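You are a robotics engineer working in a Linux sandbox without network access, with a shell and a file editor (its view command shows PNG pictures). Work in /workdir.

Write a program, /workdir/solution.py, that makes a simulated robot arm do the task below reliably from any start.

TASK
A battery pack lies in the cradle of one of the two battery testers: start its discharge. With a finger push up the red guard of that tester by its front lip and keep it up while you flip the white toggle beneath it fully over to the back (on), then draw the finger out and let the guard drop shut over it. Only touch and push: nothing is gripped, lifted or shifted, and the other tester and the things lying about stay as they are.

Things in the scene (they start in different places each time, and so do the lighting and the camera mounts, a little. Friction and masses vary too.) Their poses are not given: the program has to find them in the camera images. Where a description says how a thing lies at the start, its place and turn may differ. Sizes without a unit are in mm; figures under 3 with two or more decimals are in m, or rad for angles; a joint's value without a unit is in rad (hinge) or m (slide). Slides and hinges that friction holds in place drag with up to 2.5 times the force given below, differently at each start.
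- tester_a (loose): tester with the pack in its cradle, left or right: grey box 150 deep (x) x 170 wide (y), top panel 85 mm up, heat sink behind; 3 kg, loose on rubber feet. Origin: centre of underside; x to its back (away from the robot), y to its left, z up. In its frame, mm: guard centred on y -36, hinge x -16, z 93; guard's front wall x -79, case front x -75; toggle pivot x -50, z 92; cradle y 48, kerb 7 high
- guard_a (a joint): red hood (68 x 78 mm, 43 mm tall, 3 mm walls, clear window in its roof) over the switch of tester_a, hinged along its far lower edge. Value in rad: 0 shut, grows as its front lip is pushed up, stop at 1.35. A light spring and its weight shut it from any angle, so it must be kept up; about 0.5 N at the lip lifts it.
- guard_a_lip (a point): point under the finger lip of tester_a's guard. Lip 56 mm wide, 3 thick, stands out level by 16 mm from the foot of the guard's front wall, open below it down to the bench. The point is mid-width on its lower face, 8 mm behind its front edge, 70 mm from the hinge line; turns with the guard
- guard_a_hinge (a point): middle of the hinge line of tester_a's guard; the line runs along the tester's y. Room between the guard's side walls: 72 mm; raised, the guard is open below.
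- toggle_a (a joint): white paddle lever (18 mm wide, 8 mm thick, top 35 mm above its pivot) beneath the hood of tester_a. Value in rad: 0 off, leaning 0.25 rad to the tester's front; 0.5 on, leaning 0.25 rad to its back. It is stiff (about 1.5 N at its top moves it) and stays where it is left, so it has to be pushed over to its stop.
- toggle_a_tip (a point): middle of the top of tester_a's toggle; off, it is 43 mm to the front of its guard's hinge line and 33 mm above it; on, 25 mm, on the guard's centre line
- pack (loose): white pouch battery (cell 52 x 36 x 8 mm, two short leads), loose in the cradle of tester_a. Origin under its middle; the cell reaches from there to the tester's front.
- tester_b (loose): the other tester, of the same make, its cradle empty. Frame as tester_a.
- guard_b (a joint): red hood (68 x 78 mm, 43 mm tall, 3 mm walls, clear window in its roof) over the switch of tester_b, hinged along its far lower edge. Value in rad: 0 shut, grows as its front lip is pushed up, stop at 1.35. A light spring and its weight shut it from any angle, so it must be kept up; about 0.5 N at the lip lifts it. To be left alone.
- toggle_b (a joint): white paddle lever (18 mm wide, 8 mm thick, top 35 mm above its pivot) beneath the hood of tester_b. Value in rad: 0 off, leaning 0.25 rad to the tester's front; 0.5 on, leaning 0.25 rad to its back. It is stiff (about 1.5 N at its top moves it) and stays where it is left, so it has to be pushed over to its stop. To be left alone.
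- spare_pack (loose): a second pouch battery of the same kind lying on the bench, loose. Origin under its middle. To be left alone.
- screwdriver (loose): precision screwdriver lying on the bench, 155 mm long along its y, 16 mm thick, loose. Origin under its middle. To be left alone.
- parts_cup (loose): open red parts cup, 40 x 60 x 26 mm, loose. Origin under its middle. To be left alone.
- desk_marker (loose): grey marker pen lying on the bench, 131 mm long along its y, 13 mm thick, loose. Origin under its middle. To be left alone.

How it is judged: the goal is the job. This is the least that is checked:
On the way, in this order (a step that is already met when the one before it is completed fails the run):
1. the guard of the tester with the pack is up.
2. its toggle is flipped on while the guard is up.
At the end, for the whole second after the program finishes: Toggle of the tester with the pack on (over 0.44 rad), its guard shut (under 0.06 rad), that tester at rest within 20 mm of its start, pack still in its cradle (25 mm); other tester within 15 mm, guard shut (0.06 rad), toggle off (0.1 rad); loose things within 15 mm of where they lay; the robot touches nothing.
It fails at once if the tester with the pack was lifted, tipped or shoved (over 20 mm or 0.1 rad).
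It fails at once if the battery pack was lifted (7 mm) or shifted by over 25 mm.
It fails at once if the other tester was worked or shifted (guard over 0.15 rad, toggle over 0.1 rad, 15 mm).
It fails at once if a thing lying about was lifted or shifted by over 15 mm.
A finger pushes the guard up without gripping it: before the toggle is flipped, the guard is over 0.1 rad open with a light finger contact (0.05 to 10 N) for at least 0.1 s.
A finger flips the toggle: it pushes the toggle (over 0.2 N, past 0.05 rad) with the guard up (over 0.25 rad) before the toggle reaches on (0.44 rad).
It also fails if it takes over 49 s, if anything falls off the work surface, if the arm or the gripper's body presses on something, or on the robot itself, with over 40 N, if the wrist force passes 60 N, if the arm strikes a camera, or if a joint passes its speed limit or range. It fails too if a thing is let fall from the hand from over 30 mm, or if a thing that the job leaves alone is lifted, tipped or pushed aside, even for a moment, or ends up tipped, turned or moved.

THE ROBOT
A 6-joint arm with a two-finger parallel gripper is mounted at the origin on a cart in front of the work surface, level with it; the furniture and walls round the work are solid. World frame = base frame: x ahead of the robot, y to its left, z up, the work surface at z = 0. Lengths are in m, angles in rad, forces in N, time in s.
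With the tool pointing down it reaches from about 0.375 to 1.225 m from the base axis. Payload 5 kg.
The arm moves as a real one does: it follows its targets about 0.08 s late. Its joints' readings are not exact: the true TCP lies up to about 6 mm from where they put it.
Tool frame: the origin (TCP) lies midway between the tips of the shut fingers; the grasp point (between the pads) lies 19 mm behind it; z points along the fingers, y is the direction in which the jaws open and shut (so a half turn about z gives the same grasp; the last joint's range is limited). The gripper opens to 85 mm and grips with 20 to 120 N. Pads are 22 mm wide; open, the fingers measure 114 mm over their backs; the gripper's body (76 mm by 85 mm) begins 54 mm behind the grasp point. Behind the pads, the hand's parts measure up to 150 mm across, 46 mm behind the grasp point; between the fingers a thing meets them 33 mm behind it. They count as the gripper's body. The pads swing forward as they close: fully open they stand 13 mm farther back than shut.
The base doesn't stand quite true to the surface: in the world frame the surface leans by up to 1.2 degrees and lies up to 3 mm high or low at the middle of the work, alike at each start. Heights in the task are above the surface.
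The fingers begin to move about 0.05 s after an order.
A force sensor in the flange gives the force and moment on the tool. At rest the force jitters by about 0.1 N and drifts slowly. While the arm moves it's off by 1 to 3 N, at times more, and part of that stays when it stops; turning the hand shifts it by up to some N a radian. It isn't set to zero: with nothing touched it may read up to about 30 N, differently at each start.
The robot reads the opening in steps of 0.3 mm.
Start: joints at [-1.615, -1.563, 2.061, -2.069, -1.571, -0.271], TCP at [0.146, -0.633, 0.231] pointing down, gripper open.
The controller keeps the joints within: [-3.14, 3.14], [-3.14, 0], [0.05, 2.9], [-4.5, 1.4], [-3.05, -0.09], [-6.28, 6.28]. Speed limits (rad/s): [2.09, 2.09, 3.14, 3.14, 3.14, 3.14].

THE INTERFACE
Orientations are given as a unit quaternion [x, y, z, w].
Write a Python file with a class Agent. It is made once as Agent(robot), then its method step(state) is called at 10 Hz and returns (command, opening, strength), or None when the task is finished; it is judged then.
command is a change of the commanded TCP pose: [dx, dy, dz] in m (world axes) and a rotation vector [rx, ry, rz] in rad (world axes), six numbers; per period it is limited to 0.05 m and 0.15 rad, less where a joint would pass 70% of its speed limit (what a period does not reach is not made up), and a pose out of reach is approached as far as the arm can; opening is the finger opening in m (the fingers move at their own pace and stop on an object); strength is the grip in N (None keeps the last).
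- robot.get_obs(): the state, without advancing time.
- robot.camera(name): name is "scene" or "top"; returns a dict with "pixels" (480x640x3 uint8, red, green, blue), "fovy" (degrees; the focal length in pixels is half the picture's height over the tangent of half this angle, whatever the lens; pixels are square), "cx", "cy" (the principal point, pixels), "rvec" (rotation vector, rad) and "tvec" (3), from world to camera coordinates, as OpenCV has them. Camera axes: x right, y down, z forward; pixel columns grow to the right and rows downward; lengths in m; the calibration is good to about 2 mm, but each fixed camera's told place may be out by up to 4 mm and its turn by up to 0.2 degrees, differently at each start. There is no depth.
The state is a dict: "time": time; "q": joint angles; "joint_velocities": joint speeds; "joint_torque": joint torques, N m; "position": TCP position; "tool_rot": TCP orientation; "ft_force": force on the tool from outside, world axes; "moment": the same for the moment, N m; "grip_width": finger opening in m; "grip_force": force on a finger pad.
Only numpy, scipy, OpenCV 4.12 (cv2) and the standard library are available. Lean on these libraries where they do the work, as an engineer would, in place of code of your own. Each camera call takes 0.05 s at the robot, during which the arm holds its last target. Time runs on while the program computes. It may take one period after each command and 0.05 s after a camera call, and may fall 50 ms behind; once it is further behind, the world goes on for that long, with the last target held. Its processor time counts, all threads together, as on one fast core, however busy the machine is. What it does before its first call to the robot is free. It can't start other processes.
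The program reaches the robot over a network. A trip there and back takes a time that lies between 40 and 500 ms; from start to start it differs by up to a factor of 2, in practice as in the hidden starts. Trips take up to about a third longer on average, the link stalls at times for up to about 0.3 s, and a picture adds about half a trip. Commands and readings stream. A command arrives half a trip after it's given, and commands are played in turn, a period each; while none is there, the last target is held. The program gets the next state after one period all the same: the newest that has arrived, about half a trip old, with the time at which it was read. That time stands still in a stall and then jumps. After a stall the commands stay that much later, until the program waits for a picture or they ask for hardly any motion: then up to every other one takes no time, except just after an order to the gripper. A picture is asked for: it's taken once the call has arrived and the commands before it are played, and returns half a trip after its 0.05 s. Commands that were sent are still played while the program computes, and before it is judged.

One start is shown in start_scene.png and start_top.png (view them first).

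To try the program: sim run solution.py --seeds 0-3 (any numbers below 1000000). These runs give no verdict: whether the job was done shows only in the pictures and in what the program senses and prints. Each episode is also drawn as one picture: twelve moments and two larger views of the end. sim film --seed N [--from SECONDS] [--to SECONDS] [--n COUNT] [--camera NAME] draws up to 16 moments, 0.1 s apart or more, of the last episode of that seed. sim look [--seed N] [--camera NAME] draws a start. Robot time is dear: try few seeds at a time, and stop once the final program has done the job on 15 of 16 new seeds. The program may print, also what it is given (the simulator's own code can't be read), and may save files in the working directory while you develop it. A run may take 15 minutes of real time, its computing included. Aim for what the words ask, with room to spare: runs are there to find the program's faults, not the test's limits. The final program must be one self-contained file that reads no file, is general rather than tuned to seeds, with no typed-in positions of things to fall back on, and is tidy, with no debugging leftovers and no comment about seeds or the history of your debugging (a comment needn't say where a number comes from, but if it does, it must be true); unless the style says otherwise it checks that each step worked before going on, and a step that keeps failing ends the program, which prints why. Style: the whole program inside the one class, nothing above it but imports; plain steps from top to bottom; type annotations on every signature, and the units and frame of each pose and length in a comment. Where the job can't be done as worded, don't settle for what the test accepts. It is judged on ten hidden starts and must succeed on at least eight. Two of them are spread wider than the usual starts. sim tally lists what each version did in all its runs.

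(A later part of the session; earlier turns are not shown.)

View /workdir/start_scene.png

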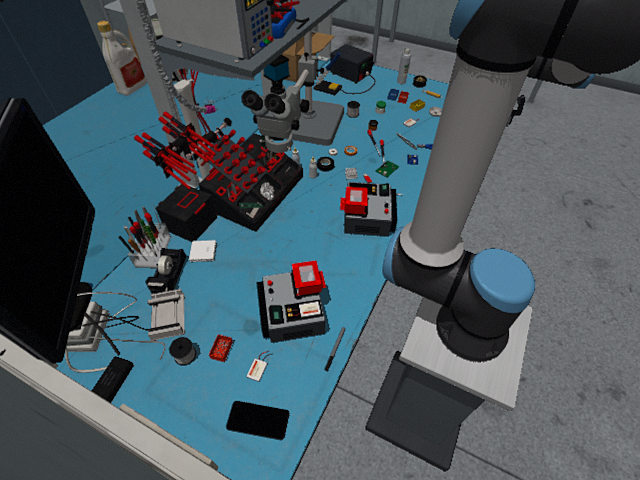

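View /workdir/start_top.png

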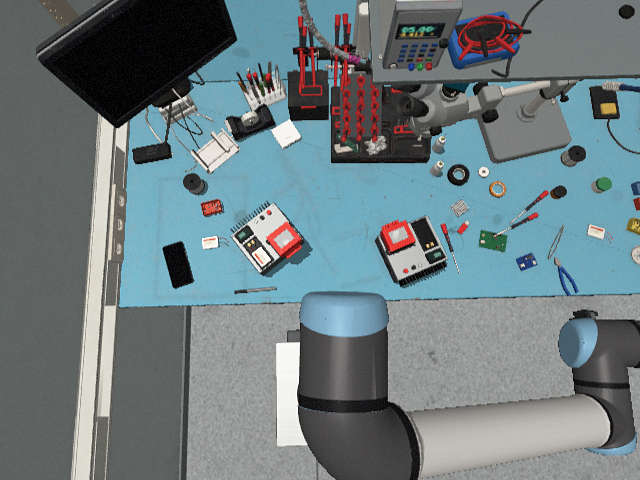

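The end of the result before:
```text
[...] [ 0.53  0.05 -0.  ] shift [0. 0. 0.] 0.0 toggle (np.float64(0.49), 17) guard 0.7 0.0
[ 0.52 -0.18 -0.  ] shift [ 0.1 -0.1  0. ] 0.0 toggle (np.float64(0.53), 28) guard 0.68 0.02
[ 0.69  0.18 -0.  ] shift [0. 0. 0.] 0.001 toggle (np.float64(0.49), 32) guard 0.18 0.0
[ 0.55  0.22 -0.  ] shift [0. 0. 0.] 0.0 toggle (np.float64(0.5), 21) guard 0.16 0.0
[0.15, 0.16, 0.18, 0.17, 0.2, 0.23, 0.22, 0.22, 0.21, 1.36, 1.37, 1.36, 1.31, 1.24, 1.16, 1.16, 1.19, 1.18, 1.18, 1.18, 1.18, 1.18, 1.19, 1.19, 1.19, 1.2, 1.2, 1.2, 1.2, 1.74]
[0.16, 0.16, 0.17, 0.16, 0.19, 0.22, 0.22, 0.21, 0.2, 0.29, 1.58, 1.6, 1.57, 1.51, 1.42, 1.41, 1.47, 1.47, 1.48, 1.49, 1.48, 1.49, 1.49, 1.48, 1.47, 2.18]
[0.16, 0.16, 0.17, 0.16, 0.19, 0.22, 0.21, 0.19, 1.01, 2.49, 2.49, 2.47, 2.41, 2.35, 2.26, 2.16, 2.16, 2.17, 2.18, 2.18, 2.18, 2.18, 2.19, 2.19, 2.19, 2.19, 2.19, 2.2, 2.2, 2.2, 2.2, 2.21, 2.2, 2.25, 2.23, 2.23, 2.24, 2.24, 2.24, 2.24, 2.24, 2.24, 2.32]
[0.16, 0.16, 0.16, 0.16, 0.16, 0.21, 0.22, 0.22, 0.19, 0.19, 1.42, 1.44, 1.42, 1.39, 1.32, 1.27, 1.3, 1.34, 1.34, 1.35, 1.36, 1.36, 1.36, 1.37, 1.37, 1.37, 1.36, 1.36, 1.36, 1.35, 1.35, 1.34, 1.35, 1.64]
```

```bash
cd /workdir; python3 - <<'E'
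from common import *
d=load()[0];cv2.imwrite('z.png',cv2.hconcat([cv2.resize(d['top']['pixels'][20:220,280:520,::-1],None,fx=4,fy=4,interpolation=cv2.INTER_CUBIC),cv2.resize(d['scene']['pixels'][20:220,130:370,::-1],None,fx=4,fy=4,interpolation=cv2.INTER_CUBIC)]))
for r in load('data/r_*')[-4:]:
    print([tuple(l['position'].round(2).tolist()) for l in r['log'] if l['phase']=='measure_arm_error'][::4])
E
```

View /workdir/z.png

```text
[(0.15, -0.63, 0.23), (0.16, -0.63, 0.23), (0.22, -0.61, 0.23), (0.33, -0.57, 0.22), (0.46, -0.48, 0.22), (0.56, -0.36, 0.22), (0.63, -0.21, 0.24), (0.64, -0.07, 0.25), (0.62, 0.05, 0.27), (0.59, 0.12, 0.28), (0.56, 0.17, 0.29)]
[(0.15, -0.63, 0.23), (0.15, -0.63, 0.23), (0.18, -0.63, 0.22), (0.23, -0.63, 0.22), (0.3, -0.61, 0.22), (0.38, -0.57, 0.23), (0.44, -0.51, 0.25), (0.49, -0.43, 0.27), (0.51, -0.36, 0.29), (0.52, -0.31, 0.29)]
[(0.15, -0.63, 0.23), (0.16, -0.63, 0.23), (0.22, -0.61, 0.23), (0.32, -0.57, 0.22), (0.44, -0.5, 0.22), (0.56, -0.38, 0.22), (0.64, -0.24, 0.23), (0.67, -0.09, 0.24), (0.66, 0.05, 0.26), (0.62, 0.15, 0.27), (0.57, 0.22, 0.28), (0.53, 0.26, 0.29), (0.52, 0.27, 0.3)]
[(0.15, -0.63, 0.23), (0.15, -0.63, 0.23), (0.21, -0.62, 0.23), (0.32, -0.58, 0.22), (0.44, -0.5, 0.22), (0.56, -0.39, 0.22), (0.65, -0.24, 0.23), (0.68, -0.09, 0.24), (0.67, 0.05, 0.26), (0.63, 0.15, 0.28), (0.59, 0.22, 0.29), (0.56, 0.26, 0.29)]
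```

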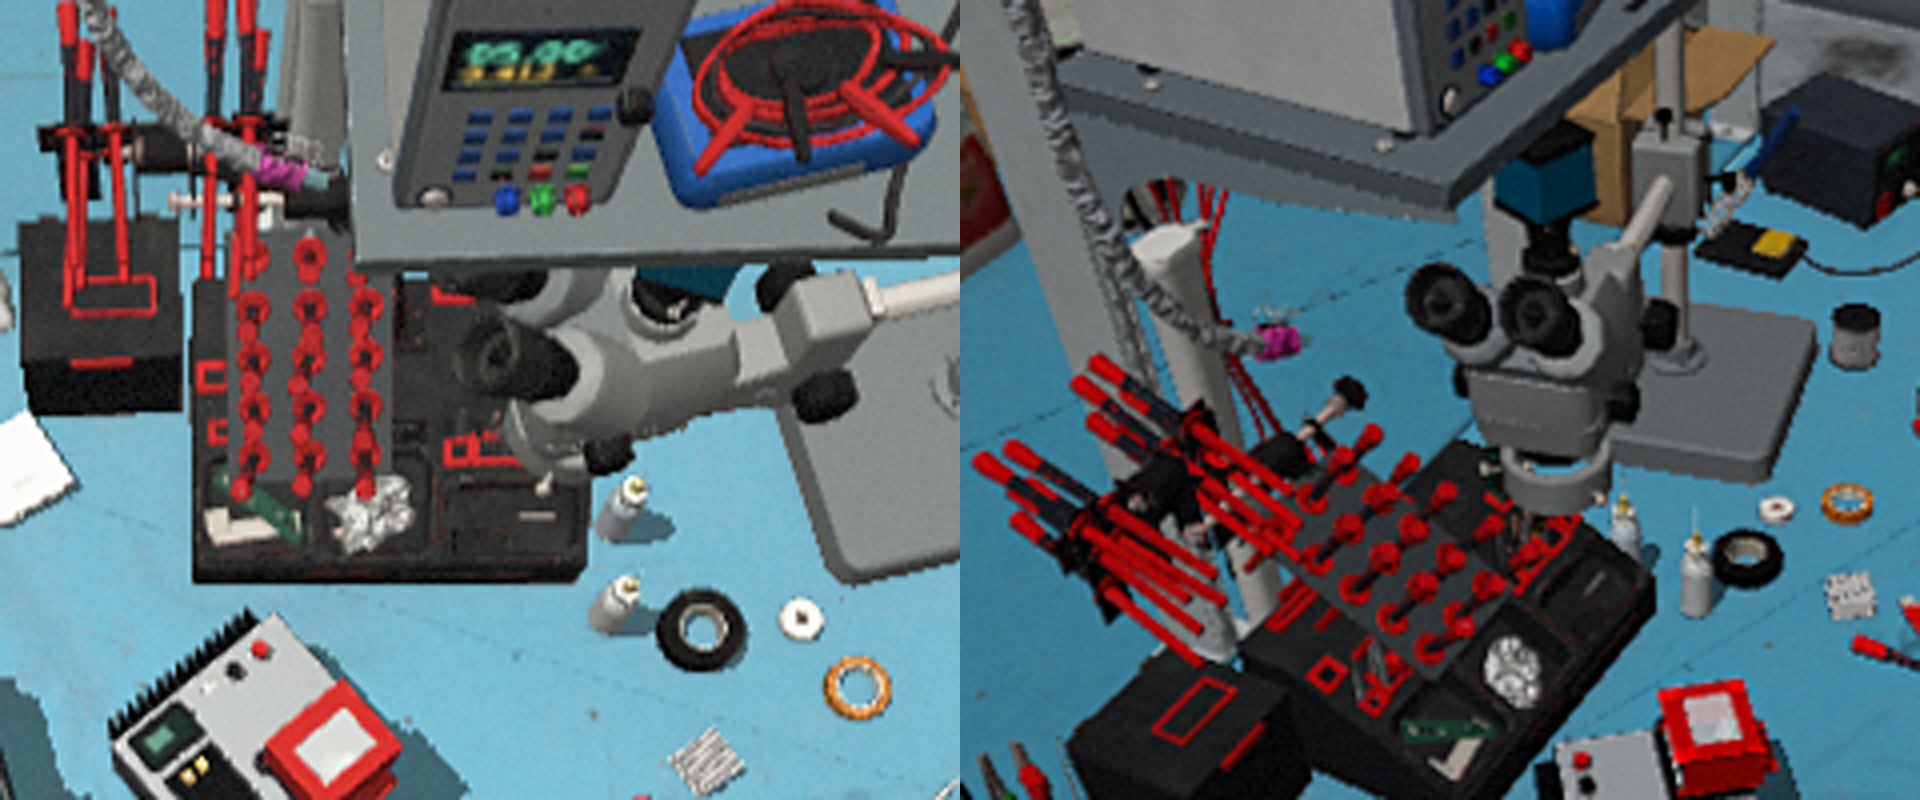

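```bash
cd /workdir; cat > solution.py <<'E'
import itertools
from typing import Any, Callable, Iterator

import cv2
import numpy as np
from scipy.ndimage import map_coordinates
from scipy.optimize import minimize
from scipy.spatial.transform import Rotation


class Agent:
    """Starts the discharge on the battery tester that holds the pack.

    The hand comes in at a slant with its jaws a little open, so that one fingertip is higher and
    farther in than the other. The upper finger lifts the guard's lip and carries it while the
    lower one pushes the toggle. (On a single finger the lip would slide up to the knuckle and
    jam there before the toggle is over.) The jaws never close on anything.

    Units: m, rad, N and s, unless a comment says otherwise. Frames:
      world   the robot's base: x ahead, y left, z up
      tester  origin under the middle of the case: x to its back, y to its left, z up
      tool    origin at the TCP: z along the fingers, y the way the jaws open
    The steps are generators that yield one command a period; one that fails raises RuntimeError.
    """

    PERIOD = 0.1  # s
    LATEST_RETRY = 27.0  # s; a second go at the job that starts later would not end in time
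    KNOCK = 25.0  # N; a change of the wrist force by this much ends the program

    # Boxes that the pictures are matched against: x, y and z ranges in mm.
    # Tester frame, in the order in which they cover one another when seen from above.
    CASE_BOXES = (
        (75, 90, -71, 71, 14, 74),  # heat sink
        (-75, 75, -85, 85, 0, 84),  # case
        (-71, 71, -82, 82, 85, 85),  # panel
        (33, 67, 22, 74, 85, 92),  # display
        (-69, 24, 24, 72, 85, 90),  # cradle
        (-64, -13, 31, 65, 90, 95),  # pack
    )
    GUARD_BOXES = (
        (-93, -79, -64, -8, 88, 94),  # lip
        (-78, -11, -75, 3, 87, 134),  # hood
        (-64, -27, -61, -11, 134, 134),  # window
    )
    # Tool frame, fingers shut.
    FINGER_BOXES = (
        (11, 11, -7.5, -1, -37.5, 0),  # light side of one pad
        (11, 11, 1, 7.5, -37.5, 0),  # light side of the other
        (-18, 18, -14, 14, -60, -39),  # dark links that can hide their roots
    )
    SUBPIXELS = 3  # the matching is done on pictures enlarged this many times

    # Tester frame, m.
    ROOF = np.array([-0.045, -0.036, 0.134])  # middle of the shut guard's roof
    HINGE = np.array([-0.016, -0.036, 0.093])  # middle of the guard's hinge line
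    LIP = np.array([-0.0945, -0.036, 0.090])  # lower front edge of the shut guard's lip
    PIVOT = np.array([-0.050, -0.036, 0.092])  # the toggle's pivot
    # Way of the lower fingertip as (x, z), from in front of the toggle to its stop. The tester slides
    # easily, so it is pushed high up, and rises with the toggle's arc so as not to drag it down.
    PUSH_WAY = np.array([[-0.068, 0.1165], [-0.0565, 0.1227], [-0.047, 0.1220]])

    # The hand.
    WORK_OPENING = 0.030  # m
    TWIST = 27  # degrees about the fingers' axis; brings the upper finger nearer to the guard
    # Tilt of the fingertips to the tester's back and their roll to one side, degrees, best first.
    SLANTS = ((35, 35), (31, 35), (35, 41), (27, 35), (30, 41), (26, 41), (30, 46), (23, 41), (24, 46), (20, 41))

    # The arm, m.
    TOOL_LENGTH = 0.289  # from the TCP to the wrist centre, where the last two axes meet
    WRIST_LINK = 0.120  # from the wrist centre to the forearm's end
    WRIST_OFFSET = 0.174  # of the wrist centre from the arm's plane
    SHOULDER_HEIGHT = 0.181
    MIN_FOLD = 0.21  # least distance kept between the shoulder and the forearm's end

    def __init__(self, robot: Any) -> None:
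        self.robot = robot
        self.state: dict[str, Any] = robot.get_obs()
        self.free_force = np.array(self.state["ft_force"])  # N, world axes, with nothing touched
        self.position = np.array(self.state["position"])  # commanded TCP pose, world frame
        self.rotation = Rotation.from_quat(self.state["tool_rot"])
        self.opening = 0.0  # commanded, m
        self.origin = np.zeros(3)  # pose of the tester with the pack, world frame
        self.yaw = 0.0
        self.top_roof = np.zeros(3)  # its guard's roof as the top camera alone puts it, world frame
        self.arm_error = np.zeros(3)  # TCP as the cameras see it less TCP as read, world frame
        self.hand = Rotation.identity()  # tool orientation for the work, tester frame
        self.commands = self.run()

    def step(self, state: dict[str, Any]) -> tuple[np.ndarray, float, float] | None:
        self.state = state
        try:
            if np.linalg.norm(state["ft_force"] - self.free_force) > self.KNOCK:
                raise RuntimeError("the hand ran into something")
            command = next(self.commands, None)
        except RuntimeError as failure:
            print(f"Stopped: {failure}.")
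            return None
        return None if command is None else (command, self.opening, 20.0)

    # ---------------------------------------------------------------- the job

    def run(self) -> Iterator[np.ndarray]:
        # 1. Find the testers and choose how to hold the hand.
        pictures = self.take_pictures()
        other_origin = self.find_testers(pictures)
        self.hand = self.choose_hand(other_origin)

        # 2. Show the fingers to the cameras, so that hand and tester are measured alike.
        yield from self.measure_arm_error(pictures)

        # 3. Open the jaws a little and go above the place in front of the lip.
        self.opening = self.WORK_OPENING
        yield from self.swing(*self.to_world(self.hover_point(self.hand), self.hand))
        if abs(self.state["grip_width"] - self.WORK_OPENING) > 0.002:
            raise RuntimeError("the jaws did not open")

        for _ in range(2):
            # 4. Push the guard up by its lip.
            yield from self.lift_guard()

            # 5. Push the toggle over to its stop while the guard rests on the upper finger.
            yield from self.flip_toggle()

            # 6. Draw the fingers out, so that the guard sinks and drops shut.
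            yield from self.draw_out()

            # 7. Look at the result through the guard's window.
            picture = self.robot.camera("top")
            self.follow_tester(picture)
            guard, toggle = self.guard_angle(picture), self.toggle_angle(picture)
            if guard > 0.05:
                raise RuntimeError(f"the guard did not drop shut ({guard:.2f} rad)")
            if toggle > 0.44:
                print(f"Done: the toggle is on ({toggle:.2f} rad) and the guard is shut.")
                return
            if self.state["time"] > self.LATEST_RETRY:
                break
        raise RuntimeError(f"the toggle does not look fully on ({toggle:.2f} rad)")

    def measure_arm_error(self, empty_pictures: list[dict]) -> Iterator[np.ndarray]:
        """Holds the shut fingers nearly level above the work, before a plain background, and finds them
        in both pictures. The wrist stays near where it will work, as the error depends on the posture."""
        along = np.array([np.sin(1.2), 0.0, -np.cos(1.2)])  # world frame, the way the fingers point
        wrist = self.wrist_centre(*self.to_world(self.lip_point(self.hand, 0.0, 0.0), self.hand))
        near = np.array([min(wrist[0], 0.28), np.clip(wrist[1], -0.33, 0.27), 0.40]) + self.TOOL_LENGTH * along
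        places = [near + [x, y, 0.0] for x in (-0.03, 0.0) for y in (-0.06, -0.03, 0.0, 0.03, 0.06)]  # TCP, world
        places.sort(key=lambda place: self.clutter(empty_pictures, place) + 50.0 * np.linalg.norm(place - near))
        poses = [(place, self.facing_cameras(empty_pictures, place, along)) for place in places]
        for pose in [pose for pose in poses if self.fold(*pose) > self.MIN_FOLD][:3]:
            yield from self.swing(*pose)
            pictures = self.take_pictures()
            points, matches = zip(*(self.find_fingers(picture) for picture in pictures))
            tcp, gap = self.triangulate(pictures, list(points))
            if min(matches) > 0.75 and gap < 0.02:
                self.arm_error = tcp - self.position
                return
        raise RuntimeError("the cameras do not show the fingers where the arm puts them")

    def lift_guard(self) -> Iterator[np.ndarray]:
        """Goes under the lip and follows it up along its arc; after a miss it goes in deeper. The lip's
        edge is kept sliding towards the fingertip, since the other way it could wedge."""
        for deeper in (0.0, 0.003, 0.006):  # m along the tester's x
            arc = [self.lip_point(self.hand, angle, depth) + [deeper, 0.0, 0.0]
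                   for angle, depth in np.linspace((0.0, 0.017), (0.8, 0.013), 9)]
            yield from self.move([self.entry_point(self.hand)], 0.10)
            yield from self.move([arc[0] + [0.0, 0.0, -0.007]] + arc[:4], 0.03)
            if self.carries_guard():
                yield from self.move(arc[4:] + [self.push_point(self.hand, self.PUSH_WAY[0, 0])], 0.04)
                if not self.carries_guard():
                    yield from self.draw_out()
                    raise RuntimeError("the guard slipped off the finger")
                return
        yield from self.move([self.entry_point(self.hand), self.hover_point(self.hand)], 0.10)
        raise RuntimeError("the finger did not lift the guard")

    def carries_guard(self) -> bool:
        """Whether the pads feel the guard's weight."""
        return self.state["grip_force"] > 0.04

    def flip_toggle(self) -> Iterator[np.ndarray]:
        """Pushes along the tester's x, creeping at the end, until the force on the pads rises above the
        toggle's own drag. If it never does, the push ends a little beyond the expected stop."""
        start, stop = self.PUSH_WAY[[0, -1], 0]  # m, tester frame, like all values of x here
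        creep = stop - 0.0035
        first, back = self.position, self.turned([1.0, 0.0, 0.0], self.yaw)  # world frame
        drags = []  # N, pad forces since the toggle was met
        for x in np.r_[np.arange(start, creep, 0.0007), np.arange(creep, stop + 0.004, 0.00013)]:
            force = self.state["grip_force"]
            reached = start + (self.state["position"] - first) @ back
            if len(drags) > 3 and force > np.median(drags) + (0.3 if reached > creep else 1.0):
                break
            if force > 0.6:
                drags.append(force)
            yield self.command(*self.to_world(self.push_point(self.hand, x), self.hand))
        yield self.command(self.position - 0.002 * back, self.rotation)

    def draw_out(self) -> Iterator[np.ndarray]:
        """Carries the lip down its arc, slips out from under it, and rises clear."""
        way = [self.push_point(self.hand, self.PUSH_WAY[0, 0])]  # TCP, tester frame
        way += [self.lip_point(self.hand, angle, depth) for angle, depth in np.linspace((0.8, 0.013), (0.15, 0.006), 7)]
        way.append(way[-1] + [-0.022, 0.0, -0.003])
        yield from self.move(way, 0.04)
        yield from self.move([self.hover_point(self.hand)], 0.12)

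    # ---------------------------------------------------------------- poses of the hand

    def choose_hand(self, other_origin: np.ndarray) -> Rotation:
        """The best slant (tool orientation, tester frame) that there is room for: tilt lets the finger
        reach under the lip but brings the wrist close to the arm's base. `other_origin`: world frame."""
        away = np.sign(self.turned(other_origin - self.origin, -self.yaw)[1])  # wrist away from the other tester
        for (tilt, roll), side in itertools.product(self.SLANTS, (away, -away)):
            hand = Rotation.from_euler("YXZ", [-tilt, 180 + side * roll, side * self.TWIST], degrees=True)
            if all(self.is_free(point, hand, other_origin) for point in (self.entry_point(hand), self.hover_point(hand))):
                return hand
        raise RuntimeError("the arm has no room to get a finger under the guard's lip")

    def is_free(self, point: np.ndarray, hand: Rotation, other_origin: np.ndarray) -> bool:
        """Whether a TCP pose (tester frame) keeps the arm unfolded and the knuckles (tool frame, m) off
        the other tester, taken with a margin as a cylinder 0.15 m in radius and height (world frame)."""
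        position, rotation = self.to_world(point, hand)
        knuckles = position + rotation.apply([[0.0, 0.068, -0.085], [0.0, -0.068, -0.085]]) - other_origin
        inside = (np.hypot(knuckles[:, 0], knuckles[:, 1]) < 0.15) & (knuckles[:, 2] < 0.15)
        return not inside.any() and self.fold(position, rotation) > self.MIN_FOLD

    def upper_side(self, hand: Rotation) -> float:
        """The sign of the upper finger's y in the tool frame."""
        return float(np.sign(hand.apply([0.0, 1.0, 0.0])[2]))

    def push_point(self, hand: Rotation, x: float) -> np.ndarray:
        """TCP, tester frame, with the lower fingertip's leading corner at `x` on its way. The corner
        runs 3 mm off the toggle's middle, which keeps the upper finger within the lip's width."""
        corner = hand.apply([0.011, -self.upper_side(hand) * self.WORK_OPENING / 2.0, 0.0])  # from the TCP
        return np.array([x, self.PIVOT[1] + 0.003 * np.sign(corner[1]), np.interp(x, *self.PUSH_WAY.T)]) - corner

    def lip_point(self, hand: Rotation, angle: float, depth: float) -> np.ndarray:
        """TCP, tester frame, that holds the guard at `angle` with the lip's edge on the upper pad's
        outer edge, `depth` (m) from its tip. Its y is that of the push."""
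        lip = self.HINGE + Rotation.from_euler("y", angle).apply(self.LIP - self.HINGE)
        x, _, z = lip - hand.apply([0.011, self.upper_side(hand) * (self.WORK_OPENING / 2.0 + 0.008), -depth])
        return np.array([x, self.push_point(hand, 0.0)[1], z])

    def entry_point(self, hand: Rotation) -> np.ndarray:
        """TCP, tester frame, in front of the lip and low enough to go in under it."""
        return self.lip_point(hand, 0.0, 0.017) + [-0.022, 0.0, -0.007]

    def hover_point(self, hand: Rotation) -> np.ndarray:
        """TCP, tester frame, above the entry and higher than the testers."""
        return self.entry_point(hand) + [-0.010, 0.0, 0.115]

    def facing_cameras(self, pictures: list[dict], position: np.ndarray, along: np.ndarray) -> Rotation:
        """The tool orientation that points `along` and shows both cameras the pads' sides (world frame)."""
        rays = [self.camera_place(picture) - position for picture in pictures]
        facing = sum(ray / np.linalg.norm(ray) for ray in rays)
        return Rotation.align_vectors([along, facing], [[0, 0, 1], [1, 0, 0]], [np.inf, 1])[0]

    def to_world(self, point: np.ndarray, hand: Rotation) -> tuple[np.ndarray, Rotation]:
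        """The pose to command (world frame) for a TCP pose in the tester frame."""
        heading = Rotation.from_euler("z", self.yaw)
        return self.origin + heading.apply(point) - self.arm_error, heading * hand

    def wrist_centre(self, position: np.ndarray, rotation: Rotation) -> np.ndarray:
        """The wrist centre for a TCP pose, all in the world frame."""
        return position - rotation.apply([0.0, 0.0, self.TOOL_LENGTH])

    def fold(self, position: np.ndarray, rotation: Rotation) -> float:
        """Distance (m) from the shoulder to the forearm's end for a TCP pose in the world frame."""
        wrist = self.wrist_centre(position, rotation)
        radius = np.hypot(wrist[0], wrist[1])
        if radius < 1.3 * self.WRIST_OFFSET:
            return 0.0
        base_angle = np.arctan2(wrist[1], wrist[0]) - np.arcsin(self.WRIST_OFFSET / radius)
        link = np.cross(position - wrist, self.turned([0.0, 1.0, 0.0], base_angle))
        end = self.turned(wrist - self.WRIST_LINK * link / np.linalg.norm(link), -base_angle)
        return float(np.hypot(end[0], end[2] - self.SHOULDER_HEIGHT))

    # ---------------------------------------------------------------- motion

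    def command(self, position: np.ndarray, rotation: Rotation) -> np.ndarray:
        """The command that takes the target to this TCP pose (world frame)."""
        change = np.r_[position - self.position, (rotation * self.rotation.inv()).as_rotvec()]
        self.position, self.rotation = position, rotation
        return change

    def ramp(self, seconds: float) -> np.ndarray:
        """The share of a motion done after each period, starting and ending softly."""
        periods = int(seconds / self.PERIOD) + 4
        return (1.0 - np.cos(np.linspace(0.0, np.pi, periods + 1)[1:])) / 2.0

    def swing(self, position: np.ndarray, rotation: Rotation) -> Iterator[np.ndarray]:
        """Moves through free space to a TCP pose (world frame). The wrist goes round the base and
        changes its radius early, which keeps the hand short of the things at the bench's back."""
        ends = np.array([self.wrist_centre(self.position, self.rotation), self.wrist_centre(position, rotation)])
        first, last = np.c_[np.hypot(ends[:, 0], ends[:, 1]), np.arctan2(ends[:, 1], ends[:, 0]), ends[:, 2]]
        start, turn = self.rotation, (rotation * self.rotation.inv()).as_rotvec()
        seconds = max(np.linalg.norm(ends[1] - ends[0]) / 0.25, np.linalg.norm(turn) / 0.65, abs(last[1] - first[1]) / 0.55)
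        for share in self.ramp(seconds):
            radius, azimuth, height = first + (last - first) * [share * (2.0 - share), share, share]
            wrist = np.array([radius * np.cos(azimuth), radius * np.sin(azimuth), height])
            turned = Rotation.from_rotvec(share * turn) * start
            yield self.command(wrist + turned.apply([0.0, 0.0, self.TOOL_LENGTH]), turned)
        yield from self.arrive()

    def move(self, points: list[np.ndarray], speed: float) -> Iterator[np.ndarray]:
        """Moves the TCP through points (tester frame) at about this mean speed (m/s), without turning."""
        path = np.array([self.position] + [self.to_world(point, self.hand)[0] for point in points])
        lengths = np.r_[0.0, np.cumsum(np.linalg.norm(np.diff(path, axis=0), axis=1))]
        for share in self.ramp(lengths[-1] / speed):
            position = np.array([np.interp(share * lengths[-1], lengths, axis) for axis in path.T])
            yield self.command(position, self.rotation)
        yield from self.arrive()

    def arrive(self) -> Iterator[np.ndarray]:
        """Waits until the readings show the arm at its target."""
        for _ in range(30):
            turn = Rotation.from_quat(self.state["tool_rot"]) * self.rotation.inv()
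            if np.linalg.norm(self.state["position"] - self.position) < 0.0006 and turn.magnitude() < 0.004:
                return
            yield np.zeros(6)
        raise RuntimeError("the arm did not reach its target")

    # ---------------------------------------------------------------- seeing the testers

    def take_pictures(self) -> list[dict]:
        return [self.robot.camera("top"), self.robot.camera("scene")]

    def find_testers(self, pictures: list[dict]) -> np.ndarray:
        """Sets the pose of the tester with the pack; returns the other's origin (world frame)."""
        top, scene = pictures
        shape = self.tester_shape(0.0)
        testers = []
        for roof in self.find_roofs(top):
            patch = self.patch(top, roof, 0.17)
            yaw = min(np.linspace(-np.pi, np.pi, 24, endpoint=False),
                      key=lambda turn: self.misfit(patch, self.turned(shape, turn) + roof))
            roof, yaw = self.fit_tester(top, roof, yaw)
            testers.append((self.pack_brightness(top, roof, yaw), roof, yaw))
        testers.sort(key=lambda tester: tester[0])
        (empty, other_roof, other_yaw), (loaded, self.top_roof, top_yaw) = testers
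        if loaded < 1.6 * empty:
            raise RuntimeError("the top picture does not show one tester with a pack and one without")

        scene_roof, scene_yaw = self.fit_tester(scene, self.top_roof, top_yaw)
        roof, gap = self.triangulate(pictures, [self.top_roof, scene_roof])
        if gap > 0.025 or abs(scene_yaw - top_yaw) > 0.08:
            raise RuntimeError("the two cameras disagree on where the tester stands")
        self.yaw = (top_yaw + scene_yaw) / 2.0
        self.origin = roof - self.turned(self.ROOF, self.yaw)
        return other_roof - self.turned(self.ROOF, other_yaw)

    def find_roofs(self, picture: dict) -> list[np.ndarray]:
        """The middles (world frame) of the two best red frames round a window, at roof height."""
        cell = 0.003  # m
        grid = np.stack(np.meshgrid(np.arange(0.25, 0.85, cell), np.arange(-0.5, 0.5, cell), self.ROOF[2]), -1)[:, :, 0]
        pixels = picture["pixels"]
        red = np.float32((pixels[..., 0] > 1.6 * pixels[..., 1:].max(axis=2)) & (pixels[..., 0] > 50))
        red = cv2.remap(red, np.float32(self.project(picture, grid)), None, cv2.INTER_LINEAR)
        radius = cell * np.hypot(*np.mgrid[-12:13, -12:13])
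        frame, window = (radius > 0.026) & (radius < 0.036), radius < 0.014
        score = cv2.filter2D(red, -1, frame / frame.sum() - window / window.sum())
        roofs = []
        for _ in range(2):
            best = np.unravel_index(score.argmax(), score.shape)
            if score[best] < 0.4:
                raise RuntimeError("the top picture does not show two red guards")
            roofs.append(grid[best])
            score[np.linalg.norm(grid - grid[best], axis=-1) < 0.07] = 0.0
        return roofs

    def tester_shape(self, guard_angle: float) -> np.ndarray:
        """The corners of a tester's boxes, in its axes, measured from the middle of the shut roof."""
        guard = self.HINGE + Rotation.from_euler("y", guard_angle).apply(self.corners(self.GUARD_BOXES) - self.HINGE)
        return np.vstack([self.corners(self.CASE_BOXES), guard]) - self.ROOF

    def fit_tester(self, picture: dict, roof: np.ndarray, yaw: float) -> tuple[np.ndarray, float]:
        """Refines a tester's roof middle (world frame, its height kept) and yaw in one picture."""
        shape = self.tester_shape(0.0)
        patch = self.patch(picture, roof + self.turned([0.0, 0.0, 0.085] - self.ROOF, yaw), 0.125)
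        x, y, yaw = self.minimum(
            lambda pose: self.misfit(patch, self.turned(shape, pose[2]) + [pose[0], pose[1], roof[2]]),
            np.array([roof[0], roof[1], yaw]), np.array([0.005, 0.005, 0.06]))
        return np.array([x, y, roof[2]]), yaw

    def follow_tester(self, top: dict) -> None:
        """Updates the tester's pose (world frame) by as much as it has moved in the top picture."""
        top_roof, yaw = self.fit_tester(top, self.top_roof, self.yaw)
        roof = self.origin + self.turned(self.ROOF, self.yaw) + top_roof - self.top_roof
        self.origin, self.yaw, self.top_roof = roof - self.turned(self.ROOF, yaw), yaw, top_roof

    def brightness(self, picture: dict, roof: np.ndarray, yaw: float, points: np.ndarray) -> np.ndarray:
        """Mean of green and blue at points (tester frame) of the tester with this roof (world frame) and yaw."""
        pixels = self.project(picture, roof + self.turned(points - self.ROOF, yaw))
        return map_coordinates(picture["pixels"][..., 1:].mean(axis=2), pixels.T[::-1], order=1)

    def pack_brightness(self, picture: dict, roof: np.ndarray, yaw: float) -> float:
        """Brightness of the pack's place in the cradle, as a share of the bare panel's."""
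        spread = np.mgrid[-0.012:0.012:5j, -0.008:0.008:5j, 0:1].reshape(3, -1).T
        pack, panel = (np.median(self.brightness(picture, roof, yaw, spread + middle))
                       for middle in ([-0.038, 0.048, 0.092], [0.030, -0.030, 0.085]))  # tester frame
        return pack / panel

    def guard_angle(self, top: dict) -> float:
        """The guard's angle that best matches the top picture; the hand must be out of the way."""
        patch = self.patch(top, self.top_roof, 0.10)
        return min(np.arange(0.0, 1.35, 0.02),
                   key=lambda angle: self.misfit(patch, self.top_roof + self.turned(self.tester_shape(angle), self.yaw)))

    def toggle_angle(self, top: dict) -> float:
        """The toggle's angle, from where its white top ends towards the back, seen through the window."""
        angles = np.arange(-0.05, 0.62, 0.01)
        edges = self.PIVOT + Rotation.from_euler("y", angles[:, None] - 0.25).apply([0.004, 0.0, 0.035])  # tester frame
        spread = np.mgrid[-0.003:0.003:5j, -0.006:0.006:7j, 0:1].reshape(3, -1).T  # m, across and along that edge
        levels = self.brightness(top, self.top_roof, self.yaw, (edges[:, None] + spread).reshape(-1, 3))
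        return float(angles[np.argmax(levels.reshape(len(angles), -1) @ -np.sign(spread[:, 0].round(6)))])

    def patch(self, picture: dict, centre: np.ndarray, radius: float) -> dict:
        """The enlarged part of a picture that shows a ball (world frame, m), ready for matching."""
        half = int(radius * self.focal_length(picture) / np.linalg.norm(centre - self.camera_place(picture)))
        middle = self.project(picture, centre).round()
        pixels = self.enlarge(picture, middle, half)
        disc = np.hypot(*(np.indices(pixels.shape[:2]) - len(pixels) // 2)) < len(pixels) / 2
        colours = np.sqrt(pixels[disc].T.astype(float, order="C"))
        colours -= colours.mean(axis=1, keepdims=True)
        return {"picture": picture, "corner": middle - half, "disc": disc, "colours": colours / np.linalg.norm(colours)}

    def misfit(self, patch: dict, corners: np.ndarray) -> float:
        """Draws boxes (corners in the world frame) over a patch, and returns the share of its colour
        variance that is left when every face, and the background, takes its own mean colour."""
        points = (self.project(patch["picture"], corners) - patch["corner"] + 0.5) * self.SUBPIXELS - 0.5
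        sides = [[0, 1, 3, 2], [4, 6, 7, 5], [0, 4, 5, 1], [2, 3, 7, 6], [0, 2, 6, 4], [1, 5, 7, 3]]
        faces = (16 * points).round().astype(np.int32).reshape(-1, 8, 2)[:, sides].reshape(-1, 4, 2)
        labels = np.zeros(patch["disc"].shape, np.uint8)
        for label, face in enumerate(np.ascontiguousarray(faces), start=1):
            if cv2.contourArea(face, oriented=True) < 0:  # it faces the camera
                cv2.fillConvexPoly(labels, face, label, cv2.LINE_4, shift=4)
        labels = labels[patch["disc"]].astype(np.intp)
        areas = np.maximum(np.bincount(labels), 1)
        return 1.0 - sum((np.bincount(labels, channel) ** 2 / areas).sum() for channel in patch["colours"])

    def minimum(self, cost: Callable[[np.ndarray], float], start: np.ndarray, steps: np.ndarray) -> np.ndarray:
        """The local minimum of a cost near `start`; `steps` are the first steps to try."""
        simplex = np.vstack([np.zeros(len(start)), np.eye(len(start))])
        result = minimize(lambda offset: cost(start + offset * steps), simplex[0], method="Nelder-Mead",
                          options={"initial_simplex": simplex, "xatol": 0.03, "fatol": 1.0, "maxfev": 150})
        return start + result.x * steps

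    # ---------------------------------------------------------------- seeing the fingers

    def whiteness(self, pixels: np.ndarray) -> np.ndarray:
        """Brightness where a picture is grey or white, zero where it is coloured."""
        return np.maximum(pixels.min(axis=2) - np.ptp(pixels, axis=2), 0.0)

    def clutter(self, pictures: list[dict], point: np.ndarray) -> float:
        """How much that is light like the pads lies behind a point (world frame) in the pictures."""
        return sum(self.whiteness(self.enlarge(picture, self.project(picture, point), 10)).mean() for picture in pictures)

    def find_fingers(self, picture: dict) -> tuple[np.ndarray, float]:
        """Where one camera alone puts the TCP (world frame), from the pads' two light stripes, and
        how well they match (correlation, up to 1)."""
        middle, half = self.project(picture, self.position).round(), 32  # pixels
        reach = 9 * self.SUBPIXELS  # of the search, enlarged pixels
        whiteness = self.whiteness(self.enlarge(picture, middle, half))

        corners = self.position + self.rotation.apply(self.corners(self.FINGER_BOXES))
        points = (self.project(picture, corners) - middle + half + 0.5) * self.SUBPIXELS - 0.5
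        stripes = np.zeros(whiteness.shape, np.float32)
        for box, shade in zip(points.reshape(-1, 8, 2), (1, 1, 0)):
            cv2.fillConvexPoly(stripes, cv2.convexHull((16 * box).astype(np.int32)), shade, shift=4)
        stripes = stripes[reach:-reach, reach:-reach]
        surround = cv2.dilate(stripes, np.ones((4 * self.SUBPIXELS + 1,) * 2, np.uint8))
        score = cv2.matchTemplate(whiteness, cv2.blur(stripes, (self.SUBPIXELS,) * 2), cv2.TM_CCOEFF_NORMED, mask=surround)
        _, match, _, place = cv2.minMaxLoc(np.nan_to_num(score, posinf=0.0))

        shift = (np.array(place) - reach) / self.SUBPIXELS  # pixels
        to_camera = cv2.Rodrigues(picture["rvec"])[0]
        depth = (to_camera @ self.position + picture["tvec"])[2]
        return self.position + np.r_[shift, 0.0] @ to_camera * depth / self.focal_length(picture), match

    # ---------------------------------------------------------------- geometry of the pictures

    def enlarge(self, picture: dict, middle: np.ndarray, half: int) -> np.ndarray:
        """The square that reaches `half` pixels from the pixel `middle`, enlarged."""
        pixels = cv2.getRectSubPix(picture["pixels"], (2 * half + 1, 2 * half + 1), tuple(middle))
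        return cv2.resize(np.float32(pixels), None, fx=self.SUBPIXELS, fy=self.SUBPIXELS)

    def triangulate(self, pictures: list[dict], points: list[np.ndarray]) -> tuple[np.ndarray, float]:
        """Where the two cameras' rays through a point each (world frame) meet, and their gap (m)."""
        rays = [point - self.camera_place(picture) for picture, point in zip(pictures, points)]
        along = np.linalg.lstsq(np.c_[rays[0], -rays[1]], points[1] - points[0], rcond=None)[0]
        first, second = (point + share * ray for point, share, ray in zip(points, along, rays))
        return (first + second) / 2.0, float(np.linalg.norm(first - second))

    def project(self, picture: dict, points: np.ndarray) -> np.ndarray:
        """Pixel column and row of points in the world frame."""
        seen = points @ cv2.Rodrigues(picture["rvec"])[0].T + picture["tvec"]
        return self.focal_length(picture) * seen[..., :2] / seen[..., 2:] + [picture["cx"], picture["cy"]]

    def focal_length(self, picture: dict) -> float:
        """In pixels."""
        return len(picture["pixels"]) / 2.0 / np.tan(np.radians(picture["fovy"]) / 2.0)

    def camera_place(self, picture: dict) -> np.ndarray:
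        """World frame, m."""
        return -cv2.Rodrigues(picture["rvec"])[0].T @ picture["tvec"]

    def corners(self, boxes: tuple) -> np.ndarray:
        """The eight corners (m) of each box (ranges in mm), one after the other, in the boxes' frame."""
        picks = list(itertools.product((0, 1), (2, 3), (4, 5)))
        return np.array(boxes)[:, picks].reshape(-1, 3) / 1000.0

    def turned(self, points: np.ndarray | list[float], yaw: float) -> np.ndarray:
        """Points turned about z."""
        return Rotation.from_euler("z", yaw).apply(points)
E
cat > wrap.txt <<'E'


import pickle, time as _t
_Base = Agent
class _Cam:
    def __init__(s,r,a): s.r=r; s.a=a
    def camera(s,n):
        c=s.r.camera(n); s.a.pics.append((n,c,s.a.position.copy(),s.a.rotation.as_quat())); return c
class Agent(_Base):
    def __init__(s, robot):
        super().__init__(robot); s.robot=_Cam(robot,s); s.log=[]; s.pics=[]; s.phase='start'; s.m=[]
    def find_fingers(s,p):
        r=super().find_fingers(p); s.m.append(round(r[1],2)); return r
    def choose_hand(s,o):
        r=super().choose_hand(o); s.o0=(s.origin.copy(),s.yaw,s.top_roof.copy(),o); return r
    def step(s,st):
        c=super().step(st)
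        g=s.commands.gi_yieldfrom
        if g is not None: s.phase=g.__name__
        s.log.append(dict(st,cmd=s.position.copy(),phase=s.phase))
        if c is None:
            o,y,r,_=s.o0; e=s.hand.as_euler('YXZ',degrees=True); cor=s.hand.apply([.011,-s.upper_side(s.hand)*.015,0])
            F=[((s.turned(l['position']+s.arm_error-o,-y)+cor)[0]*1e3,l['grip_force']) for l in s.log if l['phase']=='flip_toggle']
            C=[f for f in F if f[1]>.6] or [(0,0)]
            print(f'at {o.round(2)} {y:.2f} slant {e.round()[:2]} match {s.m} err {(s.arm_error*1e3).round()} | touch {C[0][0]:.1f} end {C[-1][0]:.1f} drag {np.median([f[1] for f in C]):.2f} last {C[-1][1]:.2f} liftmax {max([0]+[l["grip_force"] for l in s.log if l["phase"]=="lift_guard"]):.2f} | moved {np.linalg.norm(s.top_roof-r)*1e3:.1f} q3 {max(l["q"][2] for l in s.log):.2f} dF {max(np.linalg.norm(l["ft_force"]-s.free_force) for l in s.log):.0f}')
            pickle.dump(dict(log=s.log,pics=s.pics,origin=o,yaw=y,err=s.arm_error,roof=r,hand=s.hand.as_quat(),tilts=np.radians(e)),open(f'data/s_{_t.time():.3f}.pkl','wb'))
        return c
E
sed -i 's#data/r_#data/s_#' show.py
cat > off.py <<'E'
# dry run of the planned path: clearance of hand to the other tester and bench, fold, reach
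from common import *
from solution import Agent
from geo import grip,sdf
from scipy.spatial.transform import Rotation as Rot
G=np.vstack(grip(30))[::6]/1e3;G=np.r_[G,[[.046*np.cos(t),.046*np.sin(t),-s] for t in np.arange(0,6.3,.5) for s in np.arange(.1,.34,.02)]]
class R:
    def __init__(s,d): s.d=d
    def get_obs(s): return dict(s.d['state'])
    def camera(s,n): return s.d[n]
class A(Agent):
    def find_fingers(s,p): return s.position.copy(),1.
    def fit_tester(s,*a):
        r=super().fit_tester(*a);s.fits=getattr(s,'fits',[])+[r];return r
    def toggle_angle(s,p): s.t0=super().toggle_angle(p);return .5
    def pack_brightness(s,*a):
        r=super().pack_brightness(*a);s.pb=getattr(s,'pb',[])+[round(float(r),2)];return r
import io,contextlib
for d in load():
    a=A(R(d));st=dict(d['state']);n=0;cb=ca=fo=zm=9;xm=0
    with contextlib.redirect_stdout(io.StringIO()) as out:
      while True:
        st.update(position=a.position,tool_rot=a.rotation.as_quat(),grip_width=a.opening,grip_force=.2,time=n*.1)
        if a.step(st) is None: break
        n+=1;P=a.position+a.rotation.apply(G);fo=min(fo,a.fold(a.position,a.rotation));zm=min(zm,P[:,2].min()-a.origin[2]);xm=max(xm,P[:,0].max())
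        ro,y=a.fits[int(np.argmin(a.pb))];Q=a.turned(P-ro,-y)+a.ROOF;B=lambda Q:min(sdf(Q,(-.075,.095,-.085,.085,0,.1)),sdf(Q,(-.095,-.01,-.075,.003,.085,.135)))
        cb=min(cb,B(Q))
        if a.commands.gi_yieldfrom.__name__ in('swing','measure_arm_error'): ca=min(ca,B(a.turned(P-a.origin,-a.yaw)))
    print(a.origin.round(2),round(a.yaw,2),a.hand.as_euler('YXZ',degrees=True).round()[:2],a.pb,'tog0 %.2f t %.1f other %.3f own %.3f fold %.3f zmin %.3f xmax %.2f'%(a.t0,n*.1,cb,ca,fo,zm,xm),out.getvalue()[:7])
E
OMP_NUM_THREADS=1 python3 off.py
```

```text
[ 0.55  0.21 -0.01] 0.25 [145.  35.] [1.14, 0.13] tog0 0.02 t 23.6 other 0.090 own 0.032 fold 0.233 zmin 0.035 xmax 0.65 Done: t
[ 0.48 -0.16  0.  ] -0.11 [145. -35.] [1.07, 0.18] tog0 0.08 t 24.1 other 0.265 own 0.019 fold 0.275 zmin 0.035 xmax 0.50 Done: t
[ 0.56 -0.18  0.  ] 0.41 [145. -35.] [0.14, 1.14] tog0 0.06 t 24.0 other 0.290 own 0.018 fold 0.313 zmin 0.035 xmax 0.58 Done: t
[ 0.59  0.07 -0.  ] -0.31 [145.  35.] [0.15, 1.15] tog0 0.03 t 23.9 other 0.083 own 0.031 fold 0.309 zmin 0.035 xmax 0.64 Done: t
[0.59 0.06 0.  ] -0.14 [145.  35.] [1.06, 0.15] tog0 0.06 t 23.6 other 0.083 own 0.029 fold 0.269 zmin 0.035 xmax 0.64 Done: t
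[ 0.47 -0.23  0.01] 0.02 [145. -35.] [1.05, 0.22] tog0 0.03 t 24.1 other 0.229 own 0.012 fold 0.287 zmin 0.035 xmax 0.52 Done: t
[ 0.67  0.15 -0.  ] 0.09 [145.  35.] [1.04, 0.34] tog0 0.04 t 23.4 other 0.078 own 0.032 fold 0.280 zmin 0.035 xmax 0.63 Done: t
[ 0.51 -0.06 -0.  ] 0.03 [145. -35.] [0.21, 1.1] tog0 0.05 t 24.0 other 0.140 own 0.024 fold 0.253 zmin 0.035 xmax 0.52 Done: t
[ 0.53  0.05 -0.  ] -0.22 [145.  35.] [1.21, 0.11] tog0 0.02 t 23.1 other 0.118 own 0.023 fold 0.218 zmin 0.035 xmax 0.58 Done: t
[ 0.69  0.18 -0.  ] -0.21 [145.  35.] [0.28, 1.17] tog0 0.04 t 23.7 other 0.078 own 0.031 fold 0.298 zmin 0.035 xmax 0.64 Done: t
[ 0.52 -0.18 -0.  ] 0.14 [145. -35.] [0.25, 1.04] tog0 0.08 t 24.0 other 0.244 own 0.018 fold 0.293 zmin 0.035 xmax 0.53 Done: t
[ 0.55  0.22 -0.  ] 0.5 [149.  35.] [1.07, 0.22] tog0 0.04 t 23.4 other 0.074 own 0.033 fold 0.210 zmin 0.036 xmax 0.62 Done: t
[ 0.48 -0.18  0.01] -0.23 [145. -35.] [0.24, 1.04] tog0 0.03 t 24.1 other 0.223 own 0.021 fold 0.256 zmin 0.035 xmax 0.47 Done: t
[ 0.5  -0.25  0.  ] 0.06 [145. -35.] [0.32, 1.09] tog0 0.09 t 24.2 other 0.250 own 0.012 fold 0.329 zmin 0.035 xmax 0.55 Done: t
[ 0.55 -0.11  0.  ] -0.02 [145. -35.] [1.14, 0.14] tog0 0.04 t 24.1 other 0.118 own 0.023 fold 0.290 zmin 0.035 xmax 0.53 Done: t
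[0.52 0.12 0.  ] -0.5 [145.  35.] [1.02, 0.32] tog0 0.02 t 23.8 other 0.082 own 0.017 fold 0.300 zmin 0.035 xmax 0.62 Done: t
[ 0.5  -0.12 -0.01] 0.37 [145. -35.] [1.06, 0.15] tog0 0.06 t 24.0 other 0.215 own 0.021 fold 0.293 zmin 0.035 xmax 0.53 Done: t
[ 0.53 -0.2   0.01] -0.1 [145. -35.] [1.18, 0.15] tog0 0.06 t 24.2 other 0.248 own 0.018 fold 0.326 zmin 0.035 xmax 0.55 Done: t
[ 0.63  0.12 -0.  ] -0.35 [145.  35.] [1.14, 0.32] tog0 0.04 t 24.0 other 0.116 own 0.031 fold 0.364 zmin 0.035 xmax 0.67 Done: t
[ 0.55 -0.07  0.01] 0.22 [145. -35.] [0.29, 1.13] tog0 0.02 t 24.0 other 0.207 own 0.023 fold 0.322 zmin 0.035 xmax 0.56 Done: t
[ 0.49 -0.17  0.  ] -0.14 [145. -35.] [0.12, 1.21] tog0 0.03 t 24.1 other 0.267 own 0.020 fold 0.275 zmin 0.035 xmax 0.50 Done: t
[0.61 0.12 0.  ] -0.47 [145.  35.] [0.28, 1.13] tog0 0.02 t 24.1 other 0.092 own 0.028 fold 0.364 zmin 0.035 xmax 0.67 Done: t
[ 0.47 -0.22 -0.  ] -0.08 [145. -35.] [1.06, 0.17] tog0 0.02 t 24.1 other 0.352 own 0.020 fold 0.277 zmin 0.035 xmax 0.46 Done: t
[ 0.65  0.13 -0.01] -0.07 [145.  35.] [1.27, 0.12] tog0 0.05 t 23.4 other 0.080 own 0.031 fold 0.270 zmin 0.035 xmax 0.60 Done: t
[ 0.51 -0.25  0.01] 0.08 [145. -35.] [1.0, 0.2] tog0 0.04 t 24.2 other 0.343 own 0.010 fold 0.334 zmin 0.035 xmax 0.56 Done: t
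[ 0.61  0.11 -0.  ] -0.13 [145.  35.] [1.14, 0.34] tog0 0.18 t 23.7 other 0.079 own 0.030 fold 0.306 zmin 0.035 xmax 0.67 Done: t
[ 0.64  0.16 -0.01] -0.06 [145.  35.] [1.19, 0.26] tog0 0.04 t 23.6 other 0.105 own 0.031 fold 0.298 zmin 0.035 xmax 0.62 Done: t
Traceback (most recent call last):
  File "/workdir/off.py", line 29, in <module>
    print(a.origin.round(2),round(a.yaw,2),a.hand.as_euler('YXZ',degrees=True).round()[:2],a.pb,'tog0 %.2f t %.1f other %.3f own %.3f fold %.3f zmin %.3f xmax %.2f'%(a.t0,n*.1,cb,ca,fo,zm,xm),out.getvalue()[:7])
                                                                                                                                                                      ^^^^
AttributeError: 'A' object has no attribute 't0'
```

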